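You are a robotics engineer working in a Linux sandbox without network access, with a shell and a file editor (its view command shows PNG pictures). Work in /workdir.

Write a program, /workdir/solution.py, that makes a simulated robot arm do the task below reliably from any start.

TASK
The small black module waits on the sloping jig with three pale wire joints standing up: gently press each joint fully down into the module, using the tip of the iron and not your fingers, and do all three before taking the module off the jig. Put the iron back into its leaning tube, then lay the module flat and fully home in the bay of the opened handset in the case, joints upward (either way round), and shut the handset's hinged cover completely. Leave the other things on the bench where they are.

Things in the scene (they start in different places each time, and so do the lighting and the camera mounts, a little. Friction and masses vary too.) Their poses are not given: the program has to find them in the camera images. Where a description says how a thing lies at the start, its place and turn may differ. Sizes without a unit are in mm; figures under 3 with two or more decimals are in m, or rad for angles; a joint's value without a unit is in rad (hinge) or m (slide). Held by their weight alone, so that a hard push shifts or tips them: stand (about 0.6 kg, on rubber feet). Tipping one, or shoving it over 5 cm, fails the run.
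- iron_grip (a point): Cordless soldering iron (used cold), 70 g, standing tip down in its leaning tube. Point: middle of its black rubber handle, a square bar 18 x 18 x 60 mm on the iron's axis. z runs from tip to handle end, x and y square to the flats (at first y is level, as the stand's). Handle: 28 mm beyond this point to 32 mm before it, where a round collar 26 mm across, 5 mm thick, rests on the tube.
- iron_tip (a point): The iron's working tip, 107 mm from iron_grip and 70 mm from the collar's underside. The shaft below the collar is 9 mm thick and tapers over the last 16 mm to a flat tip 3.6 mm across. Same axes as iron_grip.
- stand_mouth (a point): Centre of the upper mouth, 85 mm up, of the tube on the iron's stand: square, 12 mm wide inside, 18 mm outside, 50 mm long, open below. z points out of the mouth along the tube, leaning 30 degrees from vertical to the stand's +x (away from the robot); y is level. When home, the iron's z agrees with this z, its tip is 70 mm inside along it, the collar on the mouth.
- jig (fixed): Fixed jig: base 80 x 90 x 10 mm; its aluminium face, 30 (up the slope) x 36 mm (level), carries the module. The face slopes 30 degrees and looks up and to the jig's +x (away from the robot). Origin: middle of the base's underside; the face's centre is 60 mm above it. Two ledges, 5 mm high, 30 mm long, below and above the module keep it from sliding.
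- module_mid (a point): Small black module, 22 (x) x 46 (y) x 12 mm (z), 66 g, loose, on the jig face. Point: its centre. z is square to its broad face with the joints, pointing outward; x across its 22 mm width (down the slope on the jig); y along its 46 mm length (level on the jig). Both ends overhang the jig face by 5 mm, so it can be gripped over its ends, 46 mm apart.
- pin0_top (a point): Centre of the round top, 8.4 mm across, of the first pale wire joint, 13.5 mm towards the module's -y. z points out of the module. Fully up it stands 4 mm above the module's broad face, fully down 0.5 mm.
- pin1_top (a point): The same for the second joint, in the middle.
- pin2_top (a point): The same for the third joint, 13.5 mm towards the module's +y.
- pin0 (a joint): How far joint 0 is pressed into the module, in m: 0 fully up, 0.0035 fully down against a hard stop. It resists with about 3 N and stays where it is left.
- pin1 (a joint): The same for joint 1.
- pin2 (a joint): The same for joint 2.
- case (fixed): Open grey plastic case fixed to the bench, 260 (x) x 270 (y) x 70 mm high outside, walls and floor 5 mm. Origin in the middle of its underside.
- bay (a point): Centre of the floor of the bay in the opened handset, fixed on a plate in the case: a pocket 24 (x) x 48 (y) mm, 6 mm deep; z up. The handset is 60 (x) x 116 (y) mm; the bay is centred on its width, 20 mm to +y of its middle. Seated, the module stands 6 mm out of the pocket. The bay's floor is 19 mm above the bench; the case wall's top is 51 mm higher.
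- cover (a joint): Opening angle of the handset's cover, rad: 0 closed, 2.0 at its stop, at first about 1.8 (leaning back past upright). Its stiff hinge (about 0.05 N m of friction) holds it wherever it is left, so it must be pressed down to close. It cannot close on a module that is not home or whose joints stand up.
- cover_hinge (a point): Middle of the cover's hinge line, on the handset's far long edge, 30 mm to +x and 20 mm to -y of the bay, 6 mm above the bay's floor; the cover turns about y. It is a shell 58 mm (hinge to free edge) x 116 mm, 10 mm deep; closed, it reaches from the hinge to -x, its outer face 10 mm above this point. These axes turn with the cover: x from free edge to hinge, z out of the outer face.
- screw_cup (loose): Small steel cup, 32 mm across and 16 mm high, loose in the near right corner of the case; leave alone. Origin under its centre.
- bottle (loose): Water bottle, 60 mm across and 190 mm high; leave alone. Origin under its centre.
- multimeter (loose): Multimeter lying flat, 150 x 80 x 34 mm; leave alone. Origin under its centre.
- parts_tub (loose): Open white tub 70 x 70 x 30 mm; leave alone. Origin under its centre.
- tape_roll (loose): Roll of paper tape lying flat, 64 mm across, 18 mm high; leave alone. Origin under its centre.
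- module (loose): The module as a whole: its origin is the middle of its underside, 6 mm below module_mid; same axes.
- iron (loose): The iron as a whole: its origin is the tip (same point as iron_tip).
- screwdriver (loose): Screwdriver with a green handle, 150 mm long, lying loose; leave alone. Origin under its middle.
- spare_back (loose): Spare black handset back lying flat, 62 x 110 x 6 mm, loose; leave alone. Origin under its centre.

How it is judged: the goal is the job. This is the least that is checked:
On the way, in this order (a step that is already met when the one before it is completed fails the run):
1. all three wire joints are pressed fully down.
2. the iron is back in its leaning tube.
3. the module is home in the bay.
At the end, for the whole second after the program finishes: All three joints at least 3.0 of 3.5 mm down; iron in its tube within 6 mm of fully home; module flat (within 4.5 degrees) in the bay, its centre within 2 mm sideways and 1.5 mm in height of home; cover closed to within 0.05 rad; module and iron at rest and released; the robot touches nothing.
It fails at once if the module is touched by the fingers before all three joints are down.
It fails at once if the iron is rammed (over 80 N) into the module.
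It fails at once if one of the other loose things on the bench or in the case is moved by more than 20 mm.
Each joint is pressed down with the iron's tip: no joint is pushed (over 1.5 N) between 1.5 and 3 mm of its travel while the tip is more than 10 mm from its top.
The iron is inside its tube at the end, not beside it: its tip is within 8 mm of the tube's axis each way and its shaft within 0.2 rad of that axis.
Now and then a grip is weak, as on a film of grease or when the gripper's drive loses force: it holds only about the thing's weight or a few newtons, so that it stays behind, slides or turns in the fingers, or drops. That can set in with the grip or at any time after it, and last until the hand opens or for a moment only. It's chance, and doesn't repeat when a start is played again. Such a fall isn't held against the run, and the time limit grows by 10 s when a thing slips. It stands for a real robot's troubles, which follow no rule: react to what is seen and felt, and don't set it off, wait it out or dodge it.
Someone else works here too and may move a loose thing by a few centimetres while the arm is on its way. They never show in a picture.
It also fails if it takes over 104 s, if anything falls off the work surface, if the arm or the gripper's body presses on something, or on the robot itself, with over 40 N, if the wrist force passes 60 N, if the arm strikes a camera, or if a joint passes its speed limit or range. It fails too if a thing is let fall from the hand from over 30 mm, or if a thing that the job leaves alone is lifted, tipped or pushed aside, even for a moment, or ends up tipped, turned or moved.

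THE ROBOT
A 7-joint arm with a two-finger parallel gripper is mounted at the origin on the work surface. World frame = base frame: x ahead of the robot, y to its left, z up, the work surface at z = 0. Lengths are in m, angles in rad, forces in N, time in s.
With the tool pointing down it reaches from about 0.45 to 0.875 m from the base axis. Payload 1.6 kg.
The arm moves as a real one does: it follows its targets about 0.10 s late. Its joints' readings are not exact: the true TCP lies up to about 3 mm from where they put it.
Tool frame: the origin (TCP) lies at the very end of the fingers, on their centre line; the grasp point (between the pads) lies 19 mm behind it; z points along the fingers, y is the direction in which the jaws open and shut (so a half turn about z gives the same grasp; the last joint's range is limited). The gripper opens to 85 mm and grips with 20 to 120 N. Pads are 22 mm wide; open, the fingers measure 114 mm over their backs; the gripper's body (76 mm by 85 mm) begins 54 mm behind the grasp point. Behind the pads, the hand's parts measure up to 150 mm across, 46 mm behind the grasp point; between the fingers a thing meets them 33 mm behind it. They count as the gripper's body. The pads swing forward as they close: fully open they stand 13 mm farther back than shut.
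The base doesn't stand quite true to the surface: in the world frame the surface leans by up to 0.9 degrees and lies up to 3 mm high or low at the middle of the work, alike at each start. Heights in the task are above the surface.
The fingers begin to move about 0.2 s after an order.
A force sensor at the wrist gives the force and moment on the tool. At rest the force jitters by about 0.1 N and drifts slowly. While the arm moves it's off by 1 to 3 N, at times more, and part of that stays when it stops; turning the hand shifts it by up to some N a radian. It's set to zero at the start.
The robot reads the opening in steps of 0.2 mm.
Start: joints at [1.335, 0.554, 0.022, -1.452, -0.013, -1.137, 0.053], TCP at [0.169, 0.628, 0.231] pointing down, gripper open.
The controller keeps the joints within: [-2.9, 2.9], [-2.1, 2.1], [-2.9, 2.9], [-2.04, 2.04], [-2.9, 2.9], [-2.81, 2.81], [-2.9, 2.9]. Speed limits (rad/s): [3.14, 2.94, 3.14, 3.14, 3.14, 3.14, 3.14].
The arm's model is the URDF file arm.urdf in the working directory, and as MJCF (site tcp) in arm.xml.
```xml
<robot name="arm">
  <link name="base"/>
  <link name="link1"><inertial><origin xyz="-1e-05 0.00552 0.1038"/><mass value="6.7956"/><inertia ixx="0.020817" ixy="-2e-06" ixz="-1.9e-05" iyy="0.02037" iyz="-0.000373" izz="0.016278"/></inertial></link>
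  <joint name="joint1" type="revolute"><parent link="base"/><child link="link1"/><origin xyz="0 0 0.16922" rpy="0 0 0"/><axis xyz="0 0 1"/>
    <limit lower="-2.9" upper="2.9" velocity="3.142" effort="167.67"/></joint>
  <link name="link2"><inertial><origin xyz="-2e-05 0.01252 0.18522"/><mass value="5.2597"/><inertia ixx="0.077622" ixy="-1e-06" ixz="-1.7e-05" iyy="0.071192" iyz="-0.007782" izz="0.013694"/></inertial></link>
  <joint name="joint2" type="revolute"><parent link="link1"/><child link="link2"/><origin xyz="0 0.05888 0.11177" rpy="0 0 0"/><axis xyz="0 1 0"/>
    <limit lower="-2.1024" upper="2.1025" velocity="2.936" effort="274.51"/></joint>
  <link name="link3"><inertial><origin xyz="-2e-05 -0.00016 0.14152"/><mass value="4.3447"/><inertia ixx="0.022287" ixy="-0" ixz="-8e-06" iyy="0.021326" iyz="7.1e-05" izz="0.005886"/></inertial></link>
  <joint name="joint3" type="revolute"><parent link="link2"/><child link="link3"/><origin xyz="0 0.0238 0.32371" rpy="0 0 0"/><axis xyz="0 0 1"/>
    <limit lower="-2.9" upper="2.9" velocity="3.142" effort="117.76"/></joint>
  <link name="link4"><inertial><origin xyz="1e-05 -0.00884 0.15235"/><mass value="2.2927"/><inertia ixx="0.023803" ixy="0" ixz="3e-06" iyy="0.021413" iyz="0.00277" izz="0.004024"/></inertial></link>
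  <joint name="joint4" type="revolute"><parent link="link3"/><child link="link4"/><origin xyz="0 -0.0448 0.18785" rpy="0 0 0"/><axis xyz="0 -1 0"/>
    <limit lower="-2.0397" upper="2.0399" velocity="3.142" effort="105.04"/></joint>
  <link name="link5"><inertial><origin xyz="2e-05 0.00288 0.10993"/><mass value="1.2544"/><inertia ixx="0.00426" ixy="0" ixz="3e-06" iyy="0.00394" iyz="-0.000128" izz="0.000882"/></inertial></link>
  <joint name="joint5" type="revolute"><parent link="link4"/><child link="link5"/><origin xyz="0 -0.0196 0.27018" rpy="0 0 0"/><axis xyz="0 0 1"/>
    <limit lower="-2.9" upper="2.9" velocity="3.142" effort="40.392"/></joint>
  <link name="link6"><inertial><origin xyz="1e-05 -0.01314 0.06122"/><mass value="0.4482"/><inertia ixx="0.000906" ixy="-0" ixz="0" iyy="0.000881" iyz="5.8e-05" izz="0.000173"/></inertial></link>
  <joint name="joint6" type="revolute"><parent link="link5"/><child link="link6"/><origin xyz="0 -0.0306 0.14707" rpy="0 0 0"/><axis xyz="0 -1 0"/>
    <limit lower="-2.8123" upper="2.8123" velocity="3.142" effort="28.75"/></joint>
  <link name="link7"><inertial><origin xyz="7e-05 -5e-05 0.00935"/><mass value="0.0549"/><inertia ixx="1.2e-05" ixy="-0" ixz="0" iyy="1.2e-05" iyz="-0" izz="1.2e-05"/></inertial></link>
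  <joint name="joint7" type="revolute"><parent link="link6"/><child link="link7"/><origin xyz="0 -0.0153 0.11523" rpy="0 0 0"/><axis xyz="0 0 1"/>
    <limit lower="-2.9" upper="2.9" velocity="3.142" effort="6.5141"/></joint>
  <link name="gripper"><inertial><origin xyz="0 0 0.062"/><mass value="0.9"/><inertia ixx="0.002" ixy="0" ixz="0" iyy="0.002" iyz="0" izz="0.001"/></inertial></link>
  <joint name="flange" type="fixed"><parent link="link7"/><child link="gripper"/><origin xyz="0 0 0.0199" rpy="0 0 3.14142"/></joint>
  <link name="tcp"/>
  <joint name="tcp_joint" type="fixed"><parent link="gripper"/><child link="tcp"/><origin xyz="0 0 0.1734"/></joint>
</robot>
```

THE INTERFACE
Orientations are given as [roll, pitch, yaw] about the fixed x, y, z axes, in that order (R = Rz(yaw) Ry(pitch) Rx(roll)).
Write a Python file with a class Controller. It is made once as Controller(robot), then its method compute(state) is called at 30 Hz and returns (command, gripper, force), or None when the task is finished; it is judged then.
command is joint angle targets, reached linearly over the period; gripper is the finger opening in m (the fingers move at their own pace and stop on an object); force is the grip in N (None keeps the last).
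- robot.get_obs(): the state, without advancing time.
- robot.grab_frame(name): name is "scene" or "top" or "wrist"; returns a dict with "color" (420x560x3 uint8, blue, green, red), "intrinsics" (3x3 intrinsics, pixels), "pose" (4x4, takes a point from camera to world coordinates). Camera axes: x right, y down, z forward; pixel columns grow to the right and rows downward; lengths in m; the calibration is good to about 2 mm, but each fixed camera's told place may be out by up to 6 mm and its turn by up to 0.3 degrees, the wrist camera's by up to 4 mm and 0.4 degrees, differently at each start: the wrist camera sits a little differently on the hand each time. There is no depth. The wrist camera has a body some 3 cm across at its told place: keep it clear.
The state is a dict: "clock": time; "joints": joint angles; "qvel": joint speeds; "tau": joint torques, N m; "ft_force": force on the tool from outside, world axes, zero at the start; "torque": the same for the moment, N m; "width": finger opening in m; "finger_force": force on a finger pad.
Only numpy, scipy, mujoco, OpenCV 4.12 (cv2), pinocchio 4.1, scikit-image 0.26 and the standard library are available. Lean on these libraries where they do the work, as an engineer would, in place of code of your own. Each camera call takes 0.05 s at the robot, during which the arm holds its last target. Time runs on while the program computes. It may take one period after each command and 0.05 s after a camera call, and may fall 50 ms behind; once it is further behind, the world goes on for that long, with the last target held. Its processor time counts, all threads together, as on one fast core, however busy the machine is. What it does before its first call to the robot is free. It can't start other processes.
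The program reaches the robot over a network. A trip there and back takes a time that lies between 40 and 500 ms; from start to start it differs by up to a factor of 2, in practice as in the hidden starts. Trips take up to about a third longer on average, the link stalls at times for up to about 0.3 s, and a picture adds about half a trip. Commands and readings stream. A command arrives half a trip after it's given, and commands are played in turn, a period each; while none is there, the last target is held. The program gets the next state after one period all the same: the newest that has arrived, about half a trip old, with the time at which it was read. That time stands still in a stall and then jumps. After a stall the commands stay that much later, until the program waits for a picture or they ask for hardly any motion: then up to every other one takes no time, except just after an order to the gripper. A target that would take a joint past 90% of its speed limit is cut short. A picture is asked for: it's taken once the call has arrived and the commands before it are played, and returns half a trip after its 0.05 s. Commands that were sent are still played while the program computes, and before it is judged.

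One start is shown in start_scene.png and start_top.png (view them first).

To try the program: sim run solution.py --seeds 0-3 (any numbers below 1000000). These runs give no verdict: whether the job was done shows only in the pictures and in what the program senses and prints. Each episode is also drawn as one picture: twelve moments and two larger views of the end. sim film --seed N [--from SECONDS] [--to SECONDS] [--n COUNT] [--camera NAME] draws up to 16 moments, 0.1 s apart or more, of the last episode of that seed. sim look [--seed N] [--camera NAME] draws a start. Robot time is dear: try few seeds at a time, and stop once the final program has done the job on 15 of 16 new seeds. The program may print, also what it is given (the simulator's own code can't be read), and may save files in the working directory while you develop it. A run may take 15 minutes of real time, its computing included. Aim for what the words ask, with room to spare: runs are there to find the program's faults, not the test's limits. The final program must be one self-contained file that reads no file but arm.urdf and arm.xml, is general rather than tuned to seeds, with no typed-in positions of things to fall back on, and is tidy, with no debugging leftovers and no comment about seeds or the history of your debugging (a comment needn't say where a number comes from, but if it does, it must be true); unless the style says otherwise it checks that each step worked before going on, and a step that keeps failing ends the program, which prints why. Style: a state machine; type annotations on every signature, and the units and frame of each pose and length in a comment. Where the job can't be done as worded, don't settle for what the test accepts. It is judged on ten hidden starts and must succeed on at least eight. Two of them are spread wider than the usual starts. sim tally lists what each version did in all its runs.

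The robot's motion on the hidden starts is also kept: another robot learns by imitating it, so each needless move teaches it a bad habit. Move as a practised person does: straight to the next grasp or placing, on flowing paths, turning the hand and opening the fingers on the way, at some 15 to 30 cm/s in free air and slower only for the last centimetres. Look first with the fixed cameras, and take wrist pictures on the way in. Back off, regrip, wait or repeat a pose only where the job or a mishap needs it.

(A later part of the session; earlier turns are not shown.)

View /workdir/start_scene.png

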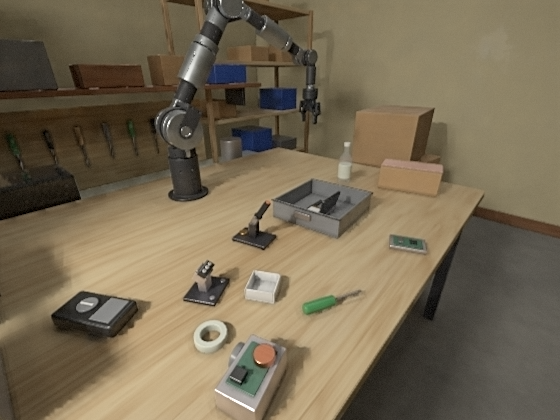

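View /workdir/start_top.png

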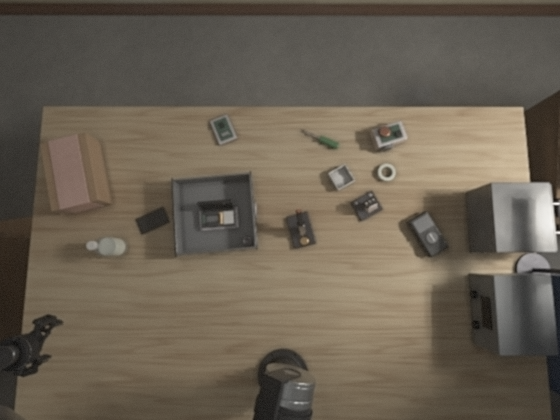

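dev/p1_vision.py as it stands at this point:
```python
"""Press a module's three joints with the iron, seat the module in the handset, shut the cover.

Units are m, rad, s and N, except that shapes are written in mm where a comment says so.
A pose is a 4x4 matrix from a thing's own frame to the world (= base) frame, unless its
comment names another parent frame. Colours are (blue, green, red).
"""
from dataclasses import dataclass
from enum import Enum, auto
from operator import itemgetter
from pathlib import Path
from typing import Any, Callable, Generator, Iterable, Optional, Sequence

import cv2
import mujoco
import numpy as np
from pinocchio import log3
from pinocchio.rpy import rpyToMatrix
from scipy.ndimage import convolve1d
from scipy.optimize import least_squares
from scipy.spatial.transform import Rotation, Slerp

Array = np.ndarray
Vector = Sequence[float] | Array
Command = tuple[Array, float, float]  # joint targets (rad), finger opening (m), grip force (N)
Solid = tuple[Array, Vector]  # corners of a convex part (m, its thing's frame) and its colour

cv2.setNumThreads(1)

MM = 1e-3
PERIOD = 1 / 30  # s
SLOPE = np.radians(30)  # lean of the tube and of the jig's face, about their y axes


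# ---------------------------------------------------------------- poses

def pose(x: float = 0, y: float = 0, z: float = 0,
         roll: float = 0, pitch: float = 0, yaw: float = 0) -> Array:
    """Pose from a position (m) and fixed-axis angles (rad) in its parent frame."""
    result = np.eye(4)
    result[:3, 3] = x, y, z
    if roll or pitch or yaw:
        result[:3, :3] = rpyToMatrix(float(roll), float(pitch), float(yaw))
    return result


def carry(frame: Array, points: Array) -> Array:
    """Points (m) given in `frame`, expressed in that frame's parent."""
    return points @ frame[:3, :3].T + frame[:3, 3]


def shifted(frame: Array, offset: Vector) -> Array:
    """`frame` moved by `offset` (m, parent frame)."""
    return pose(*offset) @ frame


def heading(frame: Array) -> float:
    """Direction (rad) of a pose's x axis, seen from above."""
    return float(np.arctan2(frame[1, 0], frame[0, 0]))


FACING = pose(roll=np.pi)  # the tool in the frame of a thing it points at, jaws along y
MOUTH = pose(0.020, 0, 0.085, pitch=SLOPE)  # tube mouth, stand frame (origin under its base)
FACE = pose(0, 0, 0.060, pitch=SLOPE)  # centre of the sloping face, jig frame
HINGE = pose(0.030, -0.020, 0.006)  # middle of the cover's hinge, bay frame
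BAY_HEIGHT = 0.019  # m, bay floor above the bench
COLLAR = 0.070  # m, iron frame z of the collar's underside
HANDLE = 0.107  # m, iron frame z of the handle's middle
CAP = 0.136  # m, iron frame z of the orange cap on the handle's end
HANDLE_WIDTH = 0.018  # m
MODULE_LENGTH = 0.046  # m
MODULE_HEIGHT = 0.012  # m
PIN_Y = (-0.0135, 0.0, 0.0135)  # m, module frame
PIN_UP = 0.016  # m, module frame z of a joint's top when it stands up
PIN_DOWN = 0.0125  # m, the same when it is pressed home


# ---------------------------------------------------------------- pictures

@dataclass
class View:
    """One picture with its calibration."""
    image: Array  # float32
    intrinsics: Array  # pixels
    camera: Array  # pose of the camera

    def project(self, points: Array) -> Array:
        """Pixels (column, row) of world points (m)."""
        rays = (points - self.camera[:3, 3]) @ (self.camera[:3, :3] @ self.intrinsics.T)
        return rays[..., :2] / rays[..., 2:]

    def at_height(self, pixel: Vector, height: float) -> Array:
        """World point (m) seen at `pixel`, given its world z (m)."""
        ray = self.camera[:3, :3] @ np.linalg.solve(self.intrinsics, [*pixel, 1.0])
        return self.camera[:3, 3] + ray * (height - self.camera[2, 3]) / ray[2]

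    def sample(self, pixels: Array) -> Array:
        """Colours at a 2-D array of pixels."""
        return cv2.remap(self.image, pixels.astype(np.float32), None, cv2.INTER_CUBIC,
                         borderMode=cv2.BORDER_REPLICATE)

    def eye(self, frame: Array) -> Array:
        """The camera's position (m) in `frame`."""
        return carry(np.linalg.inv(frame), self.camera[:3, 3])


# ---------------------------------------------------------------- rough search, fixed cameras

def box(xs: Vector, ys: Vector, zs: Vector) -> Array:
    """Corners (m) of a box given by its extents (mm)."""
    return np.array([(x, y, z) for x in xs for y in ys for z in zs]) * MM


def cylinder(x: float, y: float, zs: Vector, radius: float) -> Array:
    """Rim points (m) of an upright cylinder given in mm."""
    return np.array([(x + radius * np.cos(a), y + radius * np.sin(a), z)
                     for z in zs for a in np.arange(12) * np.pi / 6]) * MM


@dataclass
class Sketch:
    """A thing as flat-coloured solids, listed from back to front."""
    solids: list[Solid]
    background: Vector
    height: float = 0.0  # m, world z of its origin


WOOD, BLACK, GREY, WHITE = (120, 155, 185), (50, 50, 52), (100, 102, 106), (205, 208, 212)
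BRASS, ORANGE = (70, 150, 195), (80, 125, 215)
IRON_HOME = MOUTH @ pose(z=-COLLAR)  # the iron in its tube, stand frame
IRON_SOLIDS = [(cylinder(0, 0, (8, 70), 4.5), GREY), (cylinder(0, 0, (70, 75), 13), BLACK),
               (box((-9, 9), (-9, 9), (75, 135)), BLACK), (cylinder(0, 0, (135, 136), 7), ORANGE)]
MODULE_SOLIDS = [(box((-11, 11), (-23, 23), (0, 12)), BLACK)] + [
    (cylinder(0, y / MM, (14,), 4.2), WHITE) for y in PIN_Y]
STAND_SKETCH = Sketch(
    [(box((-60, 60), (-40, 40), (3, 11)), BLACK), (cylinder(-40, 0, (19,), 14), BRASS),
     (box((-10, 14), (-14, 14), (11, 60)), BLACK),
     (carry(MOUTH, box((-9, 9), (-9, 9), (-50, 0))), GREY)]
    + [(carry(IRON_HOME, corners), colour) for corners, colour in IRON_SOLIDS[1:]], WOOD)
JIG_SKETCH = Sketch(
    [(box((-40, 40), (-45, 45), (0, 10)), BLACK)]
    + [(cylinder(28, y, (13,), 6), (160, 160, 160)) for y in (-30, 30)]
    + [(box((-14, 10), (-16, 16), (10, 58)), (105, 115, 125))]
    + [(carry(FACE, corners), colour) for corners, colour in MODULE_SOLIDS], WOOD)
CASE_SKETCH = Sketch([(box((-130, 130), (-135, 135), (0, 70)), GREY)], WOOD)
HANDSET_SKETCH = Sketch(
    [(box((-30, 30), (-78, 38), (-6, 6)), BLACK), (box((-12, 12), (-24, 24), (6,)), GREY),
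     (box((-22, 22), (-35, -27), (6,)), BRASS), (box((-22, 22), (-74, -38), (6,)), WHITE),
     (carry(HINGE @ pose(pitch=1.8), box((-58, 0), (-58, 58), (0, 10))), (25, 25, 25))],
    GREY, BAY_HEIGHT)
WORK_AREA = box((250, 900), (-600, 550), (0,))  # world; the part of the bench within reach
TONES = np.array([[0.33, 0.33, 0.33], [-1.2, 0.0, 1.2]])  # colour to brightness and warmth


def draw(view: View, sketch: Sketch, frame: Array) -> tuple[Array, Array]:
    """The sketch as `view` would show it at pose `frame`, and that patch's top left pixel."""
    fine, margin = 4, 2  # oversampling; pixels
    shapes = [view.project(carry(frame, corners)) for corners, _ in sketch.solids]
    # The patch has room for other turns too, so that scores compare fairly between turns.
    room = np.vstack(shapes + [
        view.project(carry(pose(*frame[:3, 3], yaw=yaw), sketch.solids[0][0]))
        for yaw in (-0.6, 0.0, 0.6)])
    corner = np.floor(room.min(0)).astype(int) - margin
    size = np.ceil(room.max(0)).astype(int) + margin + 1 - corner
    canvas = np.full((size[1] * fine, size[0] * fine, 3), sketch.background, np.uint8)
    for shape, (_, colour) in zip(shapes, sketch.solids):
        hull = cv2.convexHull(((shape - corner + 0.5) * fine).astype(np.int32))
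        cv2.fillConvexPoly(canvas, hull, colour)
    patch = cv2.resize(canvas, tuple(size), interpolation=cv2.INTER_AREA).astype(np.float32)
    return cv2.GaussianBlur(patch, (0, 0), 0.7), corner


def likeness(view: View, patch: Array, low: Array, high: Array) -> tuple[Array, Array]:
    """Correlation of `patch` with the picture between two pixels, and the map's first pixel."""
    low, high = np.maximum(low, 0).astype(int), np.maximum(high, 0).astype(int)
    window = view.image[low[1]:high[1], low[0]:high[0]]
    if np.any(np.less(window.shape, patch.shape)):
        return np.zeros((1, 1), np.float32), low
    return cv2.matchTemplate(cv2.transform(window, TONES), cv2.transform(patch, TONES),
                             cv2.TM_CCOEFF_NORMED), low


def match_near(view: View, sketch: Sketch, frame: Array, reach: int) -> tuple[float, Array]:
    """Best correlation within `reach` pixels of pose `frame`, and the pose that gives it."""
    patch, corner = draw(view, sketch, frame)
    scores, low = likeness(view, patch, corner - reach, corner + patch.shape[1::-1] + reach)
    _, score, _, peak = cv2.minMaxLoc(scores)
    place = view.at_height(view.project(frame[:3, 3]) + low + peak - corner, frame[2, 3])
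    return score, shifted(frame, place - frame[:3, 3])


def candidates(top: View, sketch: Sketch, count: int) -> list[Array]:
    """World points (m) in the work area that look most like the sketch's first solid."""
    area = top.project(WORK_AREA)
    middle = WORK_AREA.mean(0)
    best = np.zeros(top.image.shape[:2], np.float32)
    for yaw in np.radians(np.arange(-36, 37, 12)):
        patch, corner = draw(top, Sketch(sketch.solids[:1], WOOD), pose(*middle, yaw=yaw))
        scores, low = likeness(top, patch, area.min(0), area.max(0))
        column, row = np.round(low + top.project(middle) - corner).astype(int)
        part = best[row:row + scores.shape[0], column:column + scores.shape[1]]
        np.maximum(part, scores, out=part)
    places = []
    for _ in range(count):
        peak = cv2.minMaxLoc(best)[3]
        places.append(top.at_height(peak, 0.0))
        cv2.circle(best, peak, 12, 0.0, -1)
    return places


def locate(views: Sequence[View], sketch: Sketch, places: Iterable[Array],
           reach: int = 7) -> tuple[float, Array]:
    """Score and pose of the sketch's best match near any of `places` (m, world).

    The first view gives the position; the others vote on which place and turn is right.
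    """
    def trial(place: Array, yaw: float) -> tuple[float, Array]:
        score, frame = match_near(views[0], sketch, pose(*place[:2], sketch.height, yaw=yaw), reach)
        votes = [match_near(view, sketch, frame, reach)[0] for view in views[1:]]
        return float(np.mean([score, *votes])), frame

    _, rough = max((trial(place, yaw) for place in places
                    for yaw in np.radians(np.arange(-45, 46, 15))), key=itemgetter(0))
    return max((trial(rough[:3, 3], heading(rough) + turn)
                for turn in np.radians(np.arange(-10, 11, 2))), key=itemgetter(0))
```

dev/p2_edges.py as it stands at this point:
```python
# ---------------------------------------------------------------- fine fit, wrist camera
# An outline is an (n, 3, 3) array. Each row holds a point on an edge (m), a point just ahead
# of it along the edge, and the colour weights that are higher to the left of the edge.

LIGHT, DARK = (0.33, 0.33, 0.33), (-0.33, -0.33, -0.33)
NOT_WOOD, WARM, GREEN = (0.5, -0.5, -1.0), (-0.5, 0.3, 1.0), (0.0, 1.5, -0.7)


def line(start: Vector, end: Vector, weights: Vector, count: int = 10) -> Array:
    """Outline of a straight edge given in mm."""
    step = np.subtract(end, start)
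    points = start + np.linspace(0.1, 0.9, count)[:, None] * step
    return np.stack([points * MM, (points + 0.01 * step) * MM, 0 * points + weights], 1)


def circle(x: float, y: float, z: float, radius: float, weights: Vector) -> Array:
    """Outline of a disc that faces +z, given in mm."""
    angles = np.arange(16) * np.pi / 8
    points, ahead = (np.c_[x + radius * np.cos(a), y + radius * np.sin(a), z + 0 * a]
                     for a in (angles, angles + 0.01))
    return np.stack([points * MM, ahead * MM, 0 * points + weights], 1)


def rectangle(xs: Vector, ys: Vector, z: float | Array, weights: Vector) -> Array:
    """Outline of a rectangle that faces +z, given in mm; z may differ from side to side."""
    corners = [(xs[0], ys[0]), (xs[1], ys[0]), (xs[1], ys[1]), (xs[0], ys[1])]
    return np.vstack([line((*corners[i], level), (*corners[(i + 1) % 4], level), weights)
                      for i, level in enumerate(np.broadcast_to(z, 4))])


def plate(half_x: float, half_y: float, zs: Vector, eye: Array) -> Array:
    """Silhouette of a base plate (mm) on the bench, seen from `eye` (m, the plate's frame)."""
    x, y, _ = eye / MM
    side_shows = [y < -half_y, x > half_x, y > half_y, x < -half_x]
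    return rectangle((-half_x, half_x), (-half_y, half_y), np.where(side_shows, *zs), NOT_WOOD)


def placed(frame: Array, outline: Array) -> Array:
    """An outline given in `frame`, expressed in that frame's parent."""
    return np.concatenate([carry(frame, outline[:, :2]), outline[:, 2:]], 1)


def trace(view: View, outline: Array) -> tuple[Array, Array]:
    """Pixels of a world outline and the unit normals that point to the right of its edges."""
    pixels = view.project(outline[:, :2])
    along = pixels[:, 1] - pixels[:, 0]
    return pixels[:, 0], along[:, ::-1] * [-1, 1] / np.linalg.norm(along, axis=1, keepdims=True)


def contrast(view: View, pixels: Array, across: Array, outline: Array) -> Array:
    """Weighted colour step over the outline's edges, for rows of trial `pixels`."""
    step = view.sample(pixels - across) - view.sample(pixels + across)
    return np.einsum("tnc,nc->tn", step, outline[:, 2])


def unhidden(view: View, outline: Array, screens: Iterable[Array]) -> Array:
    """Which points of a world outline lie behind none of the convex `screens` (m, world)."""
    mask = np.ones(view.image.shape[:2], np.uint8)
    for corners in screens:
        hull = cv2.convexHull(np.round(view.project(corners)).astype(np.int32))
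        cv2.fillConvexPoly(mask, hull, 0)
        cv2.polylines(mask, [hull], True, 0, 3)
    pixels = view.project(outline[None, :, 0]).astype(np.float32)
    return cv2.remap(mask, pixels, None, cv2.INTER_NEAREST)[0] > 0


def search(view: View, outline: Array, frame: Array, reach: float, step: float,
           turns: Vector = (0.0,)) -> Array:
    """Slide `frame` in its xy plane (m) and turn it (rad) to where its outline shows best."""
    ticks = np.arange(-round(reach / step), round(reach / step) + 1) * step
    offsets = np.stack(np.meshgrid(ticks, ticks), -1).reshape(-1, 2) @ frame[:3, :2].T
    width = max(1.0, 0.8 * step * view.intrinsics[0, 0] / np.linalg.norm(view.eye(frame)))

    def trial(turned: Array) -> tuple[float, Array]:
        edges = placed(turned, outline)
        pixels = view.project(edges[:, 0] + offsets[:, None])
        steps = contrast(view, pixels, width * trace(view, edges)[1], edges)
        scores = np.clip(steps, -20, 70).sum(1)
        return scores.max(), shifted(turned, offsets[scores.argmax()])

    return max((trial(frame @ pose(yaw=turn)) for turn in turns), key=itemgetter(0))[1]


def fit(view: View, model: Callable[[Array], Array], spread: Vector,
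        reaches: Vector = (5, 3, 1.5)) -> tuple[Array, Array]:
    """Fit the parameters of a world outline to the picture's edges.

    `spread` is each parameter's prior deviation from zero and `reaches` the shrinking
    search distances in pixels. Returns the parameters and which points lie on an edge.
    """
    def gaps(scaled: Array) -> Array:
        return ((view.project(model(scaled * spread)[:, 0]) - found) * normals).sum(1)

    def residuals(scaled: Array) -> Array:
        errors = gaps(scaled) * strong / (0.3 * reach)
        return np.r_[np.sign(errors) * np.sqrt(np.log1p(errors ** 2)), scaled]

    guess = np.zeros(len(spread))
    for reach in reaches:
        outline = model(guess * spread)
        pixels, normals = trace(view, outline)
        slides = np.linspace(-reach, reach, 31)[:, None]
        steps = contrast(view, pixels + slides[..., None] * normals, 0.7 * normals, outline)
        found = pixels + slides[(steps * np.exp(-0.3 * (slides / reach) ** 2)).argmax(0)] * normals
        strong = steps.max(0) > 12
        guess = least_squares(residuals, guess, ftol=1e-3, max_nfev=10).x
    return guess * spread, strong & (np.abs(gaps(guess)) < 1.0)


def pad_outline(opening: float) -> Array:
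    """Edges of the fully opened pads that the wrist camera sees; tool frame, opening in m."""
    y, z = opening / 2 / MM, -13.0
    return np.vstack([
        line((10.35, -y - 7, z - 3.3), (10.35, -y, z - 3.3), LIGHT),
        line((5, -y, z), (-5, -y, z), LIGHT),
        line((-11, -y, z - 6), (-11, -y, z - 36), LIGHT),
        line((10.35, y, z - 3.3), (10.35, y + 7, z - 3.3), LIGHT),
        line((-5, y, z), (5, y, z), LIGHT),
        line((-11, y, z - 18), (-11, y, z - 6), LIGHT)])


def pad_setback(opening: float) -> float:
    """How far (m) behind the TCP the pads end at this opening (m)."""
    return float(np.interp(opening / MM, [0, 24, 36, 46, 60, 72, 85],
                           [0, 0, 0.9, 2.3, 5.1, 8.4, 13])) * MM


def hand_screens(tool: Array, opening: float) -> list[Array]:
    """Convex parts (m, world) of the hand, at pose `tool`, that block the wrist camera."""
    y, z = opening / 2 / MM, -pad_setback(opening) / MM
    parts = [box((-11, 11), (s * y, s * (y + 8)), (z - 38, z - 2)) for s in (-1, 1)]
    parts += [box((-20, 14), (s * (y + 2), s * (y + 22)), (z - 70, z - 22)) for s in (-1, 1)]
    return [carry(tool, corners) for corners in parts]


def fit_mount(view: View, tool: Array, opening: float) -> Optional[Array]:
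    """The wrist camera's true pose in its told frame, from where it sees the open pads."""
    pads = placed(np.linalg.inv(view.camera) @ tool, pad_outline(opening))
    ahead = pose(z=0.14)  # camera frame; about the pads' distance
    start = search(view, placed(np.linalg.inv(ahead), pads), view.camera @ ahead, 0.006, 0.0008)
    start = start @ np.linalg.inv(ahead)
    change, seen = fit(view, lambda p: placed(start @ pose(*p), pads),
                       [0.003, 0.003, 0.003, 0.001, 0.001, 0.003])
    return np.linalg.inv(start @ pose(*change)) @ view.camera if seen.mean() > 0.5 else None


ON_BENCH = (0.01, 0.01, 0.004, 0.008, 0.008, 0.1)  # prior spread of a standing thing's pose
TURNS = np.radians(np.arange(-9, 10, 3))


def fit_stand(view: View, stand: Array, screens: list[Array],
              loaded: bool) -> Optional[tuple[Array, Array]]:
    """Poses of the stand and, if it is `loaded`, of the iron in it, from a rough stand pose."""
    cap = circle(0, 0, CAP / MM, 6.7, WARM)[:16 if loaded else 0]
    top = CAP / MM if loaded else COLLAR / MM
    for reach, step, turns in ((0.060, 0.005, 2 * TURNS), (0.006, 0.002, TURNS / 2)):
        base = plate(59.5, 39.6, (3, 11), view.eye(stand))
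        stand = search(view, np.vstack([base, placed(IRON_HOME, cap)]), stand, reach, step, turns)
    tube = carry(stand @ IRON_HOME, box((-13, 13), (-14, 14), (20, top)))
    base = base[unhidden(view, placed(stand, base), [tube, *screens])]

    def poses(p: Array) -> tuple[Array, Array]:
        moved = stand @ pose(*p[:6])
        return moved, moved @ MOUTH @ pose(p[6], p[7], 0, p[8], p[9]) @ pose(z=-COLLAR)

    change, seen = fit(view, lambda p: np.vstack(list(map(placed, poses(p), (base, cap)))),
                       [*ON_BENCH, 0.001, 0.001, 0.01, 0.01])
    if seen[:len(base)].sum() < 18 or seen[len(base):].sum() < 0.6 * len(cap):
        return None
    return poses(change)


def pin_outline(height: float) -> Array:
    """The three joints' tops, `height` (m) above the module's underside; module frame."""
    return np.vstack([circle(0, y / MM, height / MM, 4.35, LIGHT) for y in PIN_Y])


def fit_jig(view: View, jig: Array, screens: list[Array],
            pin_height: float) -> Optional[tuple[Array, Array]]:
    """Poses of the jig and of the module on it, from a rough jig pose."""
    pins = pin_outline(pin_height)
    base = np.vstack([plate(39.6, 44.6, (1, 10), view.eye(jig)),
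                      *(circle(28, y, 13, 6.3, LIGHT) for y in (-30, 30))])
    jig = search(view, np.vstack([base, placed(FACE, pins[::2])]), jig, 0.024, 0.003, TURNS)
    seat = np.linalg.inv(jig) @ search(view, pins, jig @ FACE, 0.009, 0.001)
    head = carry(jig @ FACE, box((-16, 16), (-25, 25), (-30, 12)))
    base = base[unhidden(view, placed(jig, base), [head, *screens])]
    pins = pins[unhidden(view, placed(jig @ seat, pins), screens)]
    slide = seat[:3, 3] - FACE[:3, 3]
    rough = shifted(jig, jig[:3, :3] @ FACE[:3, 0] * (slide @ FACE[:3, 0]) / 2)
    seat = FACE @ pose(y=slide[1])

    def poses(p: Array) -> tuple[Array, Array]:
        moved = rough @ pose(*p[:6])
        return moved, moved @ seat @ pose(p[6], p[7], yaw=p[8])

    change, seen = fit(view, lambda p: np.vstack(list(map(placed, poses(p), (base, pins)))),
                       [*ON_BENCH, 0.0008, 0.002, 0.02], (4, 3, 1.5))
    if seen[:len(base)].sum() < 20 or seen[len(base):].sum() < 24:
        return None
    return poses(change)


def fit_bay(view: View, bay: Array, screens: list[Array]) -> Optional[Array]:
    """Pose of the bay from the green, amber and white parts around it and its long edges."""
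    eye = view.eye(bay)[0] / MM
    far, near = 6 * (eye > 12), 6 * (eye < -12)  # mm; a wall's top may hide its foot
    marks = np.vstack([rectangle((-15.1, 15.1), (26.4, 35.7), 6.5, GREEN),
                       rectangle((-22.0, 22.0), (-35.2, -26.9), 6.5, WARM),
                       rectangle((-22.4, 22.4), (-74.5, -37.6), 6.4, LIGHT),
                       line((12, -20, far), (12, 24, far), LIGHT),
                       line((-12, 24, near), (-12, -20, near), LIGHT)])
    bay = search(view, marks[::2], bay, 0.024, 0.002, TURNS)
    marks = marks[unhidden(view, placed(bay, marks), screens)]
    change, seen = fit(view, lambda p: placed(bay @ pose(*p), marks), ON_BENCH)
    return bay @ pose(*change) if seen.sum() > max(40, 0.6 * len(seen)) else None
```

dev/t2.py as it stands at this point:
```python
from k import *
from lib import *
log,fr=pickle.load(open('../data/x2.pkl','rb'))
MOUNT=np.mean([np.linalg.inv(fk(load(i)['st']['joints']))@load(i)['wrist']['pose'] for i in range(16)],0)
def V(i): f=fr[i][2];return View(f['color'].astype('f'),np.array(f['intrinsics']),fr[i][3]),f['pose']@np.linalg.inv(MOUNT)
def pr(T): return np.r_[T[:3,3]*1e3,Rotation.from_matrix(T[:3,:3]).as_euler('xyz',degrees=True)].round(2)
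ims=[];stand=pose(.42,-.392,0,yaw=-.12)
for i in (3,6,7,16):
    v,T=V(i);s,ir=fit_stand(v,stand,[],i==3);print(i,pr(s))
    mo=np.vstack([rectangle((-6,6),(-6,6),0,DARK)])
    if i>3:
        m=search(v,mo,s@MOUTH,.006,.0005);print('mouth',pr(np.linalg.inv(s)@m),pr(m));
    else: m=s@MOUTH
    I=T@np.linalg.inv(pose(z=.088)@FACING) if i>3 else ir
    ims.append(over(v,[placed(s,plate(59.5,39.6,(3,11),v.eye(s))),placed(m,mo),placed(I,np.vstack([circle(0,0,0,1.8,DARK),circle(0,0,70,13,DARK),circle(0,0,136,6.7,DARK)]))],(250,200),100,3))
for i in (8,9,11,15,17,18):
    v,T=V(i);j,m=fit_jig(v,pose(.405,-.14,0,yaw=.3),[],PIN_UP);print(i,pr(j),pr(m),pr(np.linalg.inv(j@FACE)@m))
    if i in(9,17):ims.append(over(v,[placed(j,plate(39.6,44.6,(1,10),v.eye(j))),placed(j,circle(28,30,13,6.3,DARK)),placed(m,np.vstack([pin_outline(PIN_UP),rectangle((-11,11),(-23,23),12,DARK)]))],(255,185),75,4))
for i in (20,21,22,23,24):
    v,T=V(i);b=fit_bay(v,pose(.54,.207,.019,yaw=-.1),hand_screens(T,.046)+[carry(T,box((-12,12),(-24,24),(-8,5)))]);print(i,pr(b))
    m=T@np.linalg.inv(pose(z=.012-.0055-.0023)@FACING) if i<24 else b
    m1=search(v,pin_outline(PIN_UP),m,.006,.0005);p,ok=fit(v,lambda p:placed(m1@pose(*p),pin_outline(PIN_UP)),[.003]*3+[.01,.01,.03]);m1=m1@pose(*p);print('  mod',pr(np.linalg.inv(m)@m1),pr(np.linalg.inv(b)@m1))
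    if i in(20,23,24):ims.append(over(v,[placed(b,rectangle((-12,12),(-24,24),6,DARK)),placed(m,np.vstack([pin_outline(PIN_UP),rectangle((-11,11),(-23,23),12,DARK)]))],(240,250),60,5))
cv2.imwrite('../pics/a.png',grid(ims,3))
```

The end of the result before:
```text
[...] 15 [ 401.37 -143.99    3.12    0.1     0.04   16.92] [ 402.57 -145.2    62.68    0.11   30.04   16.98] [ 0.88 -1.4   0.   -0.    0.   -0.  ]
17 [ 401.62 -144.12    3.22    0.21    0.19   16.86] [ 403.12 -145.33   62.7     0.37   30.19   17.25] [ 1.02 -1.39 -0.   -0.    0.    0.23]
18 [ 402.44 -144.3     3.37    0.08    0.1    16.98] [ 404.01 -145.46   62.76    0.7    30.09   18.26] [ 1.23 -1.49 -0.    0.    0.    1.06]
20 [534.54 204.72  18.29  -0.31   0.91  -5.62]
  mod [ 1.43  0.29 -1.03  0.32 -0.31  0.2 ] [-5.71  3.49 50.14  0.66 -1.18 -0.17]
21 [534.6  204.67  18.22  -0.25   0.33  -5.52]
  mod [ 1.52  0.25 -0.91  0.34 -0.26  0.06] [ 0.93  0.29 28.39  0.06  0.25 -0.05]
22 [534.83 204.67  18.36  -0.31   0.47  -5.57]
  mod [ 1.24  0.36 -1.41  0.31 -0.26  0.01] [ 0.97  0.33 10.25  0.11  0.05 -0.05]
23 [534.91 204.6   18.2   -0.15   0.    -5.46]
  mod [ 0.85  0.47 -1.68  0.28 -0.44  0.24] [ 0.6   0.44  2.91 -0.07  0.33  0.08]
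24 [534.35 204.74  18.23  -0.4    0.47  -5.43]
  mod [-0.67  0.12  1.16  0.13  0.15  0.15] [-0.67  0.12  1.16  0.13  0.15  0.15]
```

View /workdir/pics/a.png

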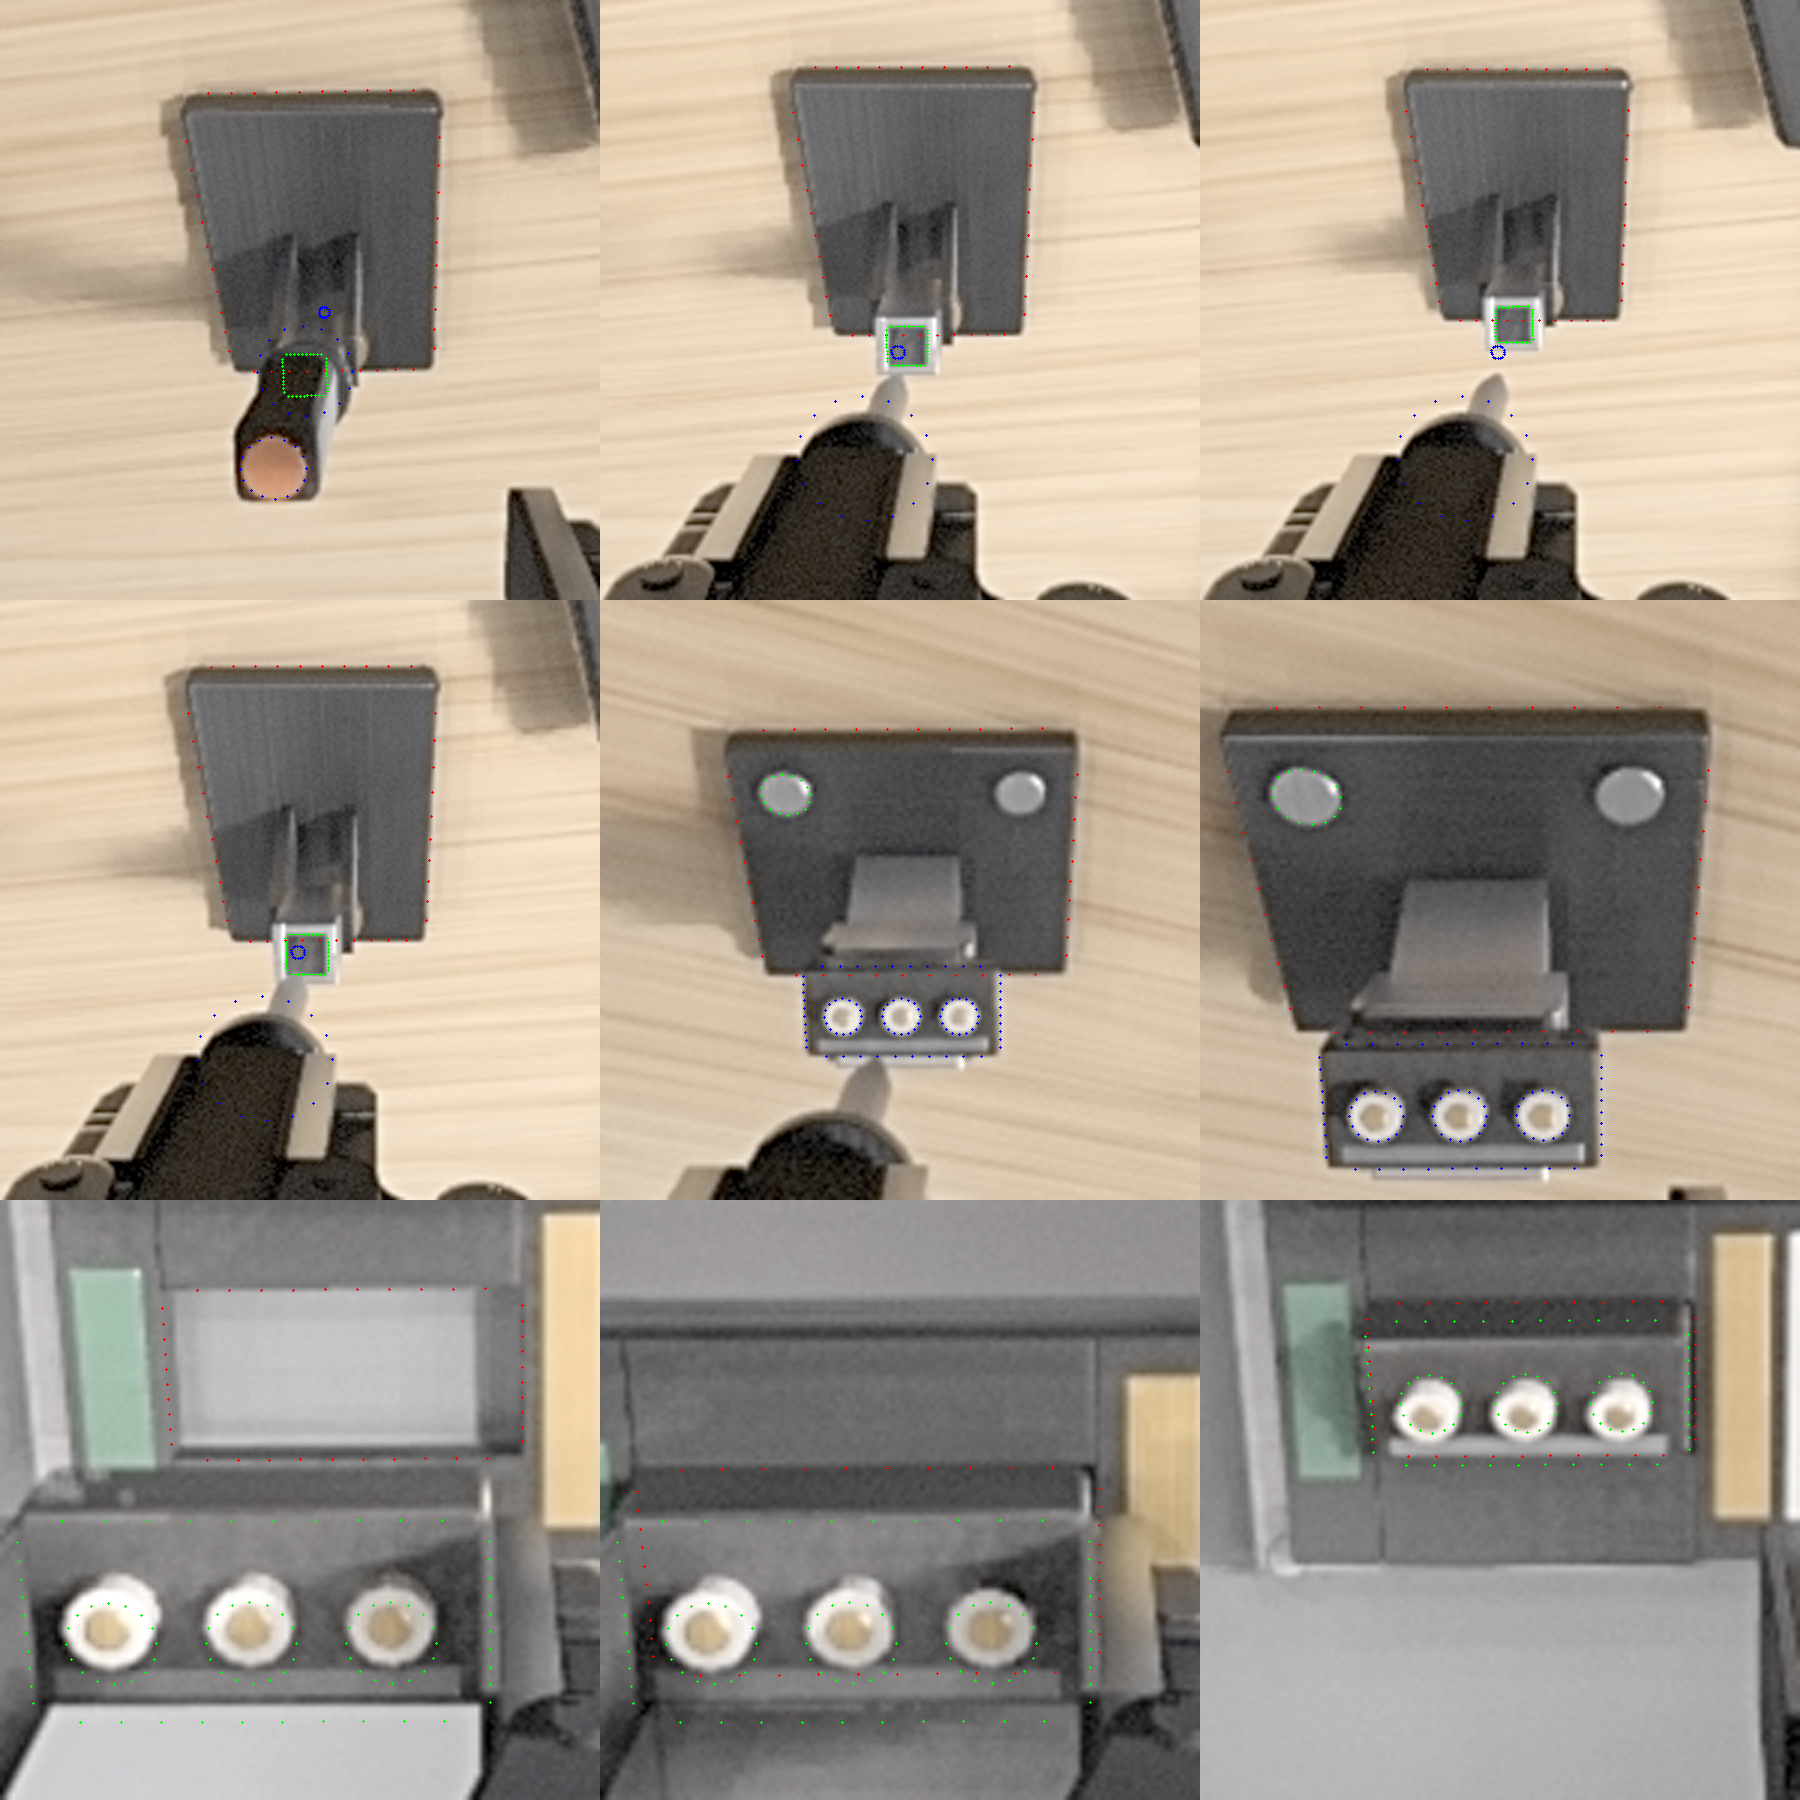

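```bash
cd /workdir/dev; export OMP_NUM_THREADS=1 OPENBLAS_NUM_THREADS=1; python - <<'E'
s=open('p1_vision.py').read()
s=s.replace("pose(0.020, 0, 0.085","pose(0.015, 0, 0.085")
s=s.replace("IRON_HOME = MOUTH @ pose(z=-COLLAR)  # the iron in its tube, stand frame\n","")
s=s.replace("HANDLE_WIDTH =","IRON_HOME = MOUTH @ pose(0.0015, pitch=0.055) @ pose(z=-COLLAR)  # stand frame; it sags a little\nHANDLE_WIDTH =")
open('p1_vision.py','w').write(s)
s=open('p2_edges.py').read()
a=s.index("def pin_outline");b=s.index("def fit_bay")
s=s[:a]+'''def pin_outline(height: float) -> Array:
    """The three joints, their tops `height` (m) up the module frame, seen from its +x side."""
    rims = np.vstack([circle(0, y / MM, height / MM, 4.3, LIGHT) for y in PIN_Y])
    rims[rims[:, 0, 0] > MM, :2, 2] = (height + MODULE_HEIGHT) / 2  # part of the flank shows
    return rims


def fit_jig(view: View, jig: Array, screens: list[Array],
            pin_height: float) -> Optional[tuple[Array, Array]]:
    """Poses of the jig and of the module on it, from a rough jig pose."""
    pins = pin_outline(pin_height)
    base = np.vstack([plate(39.6, 44.6, (1, 10), view.eye(jig)),
                      *(circle(28, y, 13, 6.3, LIGHT) for y in (-30, 30))])
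    for reach, step, turns in ((0.024, 0.003, TURNS), (0.003, 0.001, TURNS / 3)):
        jig = search(view, base, jig, reach, step, turns)
    seat = np.linalg.inv(jig) @ search(view, pins, jig @ FACE, 0.009, 0.001)
    seat = FACE @ pose(0.0005, seat[1, 3])
    head = carry(jig @ FACE, box((-16, 16), (-25, 25), (-30, 12)))
    base = base[unhidden(view, placed(jig, base), [head, *screens])]
    pins = pins[unhidden(view, placed(jig @ seat, pins), screens)]

    def poses(p: Array) -> tuple[Array, Array]:
        moved = jig @ pose(*p[:6])
        return moved, moved @ seat @ pose(p[6], p[7], yaw=p[8])

    change, seen = fit(view, lambda p: np.vstack(list(map(placed, poses(p), (base, pins)))),
                       [*ON_BENCH, 0.0008, 0.002, 0.02], (4, 3, 1.5))
    if seen[:len(base)].sum() < 20 or seen[len(base):].sum() < 24:
        return None
    return poses(change)


'''+s[b:]+'''def iron_outline(eye: Array) -> Array:
    """Cap, collar and shaft of the held iron, seen from `eye` (m); all in the iron's frame."""
    near_side = np.arange(-3, 4)
    parts = [circle(0, 0, CAP / MM, 6.7, WARM)[near_side],
             circle(0, 0, COLLAR / MM, 12.8, NOT_WOOD)[near_side],
             line((0, -4.4, 34), (0, -4.4, 16), NOT_WOOD, 3),
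             line((0, -4.4, 16), (0, -1.7, 0), NOT_WOOD, 3),
             line((1.6, -1, 0), (1.6, 1, 0), NOT_WOOD, 3),
             line((0, 1.7, 0), (0, 4.4, 16), NOT_WOOD, 3),
             line((0, 4.4, 16), (0, 4.4, 34), NOT_WOOD, 3)]
    parts[2:2] = [placed(pose(yaw=np.pi / 16), arc[:-1]) for arc in parts[:2]]
    return placed(pose(yaw=np.arctan2(eye[1], eye[0])), np.vstack(parts))


def fit_held_iron(view: View, iron: Array) -> Optional[Array]:
    """Pose of the iron between the pads, where it may have slid or turned from pose `iron`."""
    pivot = pose(z=HANDLE, roll=np.pi / 2)  # iron frame; its xy plane is that of the pads
    back = np.linalg.inv(pivot)
    best, support = None, 0.5
    for reach, step, turns in ((0.002, 0.001, TURNS / 6),
                               (0.030, 0.002, np.radians(np.arange(-36, 37, 2)))):
        start = search(view, placed(back, iron_outline(view.eye(iron))), iron @ pivot,
                       reach, step, turns)
        outline = placed(back, iron_outline(view.eye(start @ back)))
        change, seen = fit(view, lambda p: placed(start @ pose(*p), outline),
                           [0.002, 0.002, 0.0003, 0.005, 0.001, 0.03], (3, 2, 1.5))
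        if seen.mean() > support:
            best, support = start @ pose(*change) @ back, seen.mean() + 0.15
        if support > 0.85:
            break
    return best


def fit_module(view: View, module: Array, reach: float) -> Optional[Array]:
    """Pose of the module, joints pressed, within `reach` (m) of pose `module`."""
    pins = pin_outline(PIN_DOWN)
    start = search(view, pins, module, reach, 0.001)
    change, seen = fit(view, lambda p: placed(start @ pose(*p), pins),
                       [0.002, 0.002, 0.001, 0.005, 0.005, 0.03], (3, 2, 1.5))
    return start @ pose(*change) if seen.mean() > 0.6 else None


'''
open('p2_edges.py','w').write(s)
E
cat p1_vision.py p2_edges.py p3_arm.py > lib.py
head -6 t2.py > t3.py; cat >> t3.py <<'E'
import time
ims=[]
v,T=V(3);s,ir=fit_stand(v,pose(.42,-.392,0,yaw=-.12),[],True);print(pr(s),pr(np.linalg.inv(s@IRON_HOME)@ir), pr(pose(z=.088)@FACING@np.linalg.inv(V(5)[1])@ir))
for i in (5,6,7,8,9,11,16):
    v,T=V(i);I0=T@np.linalg.inv(pose(z=.088)@FACING);t=time.time();I=fit_held_iron(v,I0@pose(-.007,pitch=.05));print(i,pr(np.linalg.inv(I0)@I) if I is not None else None,time.time()-t)
    if i in(6,8,11):ims.append(over(v,[placed(I,iron_outline(v.eye(I)))],(235,275),100,4))
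cv2.imwrite('../pics/a.png',grid(ims,3))
for tag in ('p0','p1','p2','seat'):
  L=[l[1] for l in log if l[0]==tag];T=fk(L[0]['joints']);F=np.array([np.r_[s['ft_force']@T[:3,:3],s['torque']@T[:3,:3]] for s in L]);F-=F[:15].mean(0);print(tag,F[:15].std(0),F[F[:,2]<F[:,2].min()*.9].mean(0))
E
python t3.py
```

View /workdir/pics/a.png

```text
[ 419.22 -392.03    4.86   -0.08    1.04   -6.86] [ 3.52  0.14  0.1  -0.02 -2.12  0.  ] [-3.77  0.23 -2.98 -0.08  0.98  0.07]
5 [-9.42 -1.27 -0.8  -0.56  4.04  0.  ] 0.1783294677734375
6 [-7.83  0.52 -1.47  0.17  3.23  0.  ] 0.009208440780639648
7 [-8.06  0.61 -1.3   0.2   3.35 -0.  ] 0.010303020477294922
8 [-7.89  0.54 -0.52  0.19  3.47 -0.  ] 0.009141683578491211
9 [-7.89  0.52 -0.34  0.21  3.51 -0.  ] 0.010003089904785156
11 [-8.12  0.53 -1.87  0.1   3.2  -0.  ] 0.010454177856445312
16 [-7.96  0.69 -1.67  0.25  3.21 -0.  ] 0.011912107467651367
p0 [0.0699 0.0622 0.0913 0.007  0.0069 0.0111] [ -1.7172  -1.402  -13.1672   0.3958  -0.5599   0.0095]
p1 [0.0851 0.0704 0.119  0.0068 0.0073 0.0067] [ -2.6862  -2.8996 -20.4718   0.7977  -0.8622   0.015 ]
p2 [0.0928 0.0929 0.0866 0.0079 0.0066 0.0059] [ -3.5738  -4.009  -26.5807   1.0444  -1.1346   0.0184]
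seat [0.0651 0.0788 0.077  0.007  0.0043 0.0064] [ -6.3241   0.5439 -21.2044  -0.0991  -0.9301   0.0003]
```

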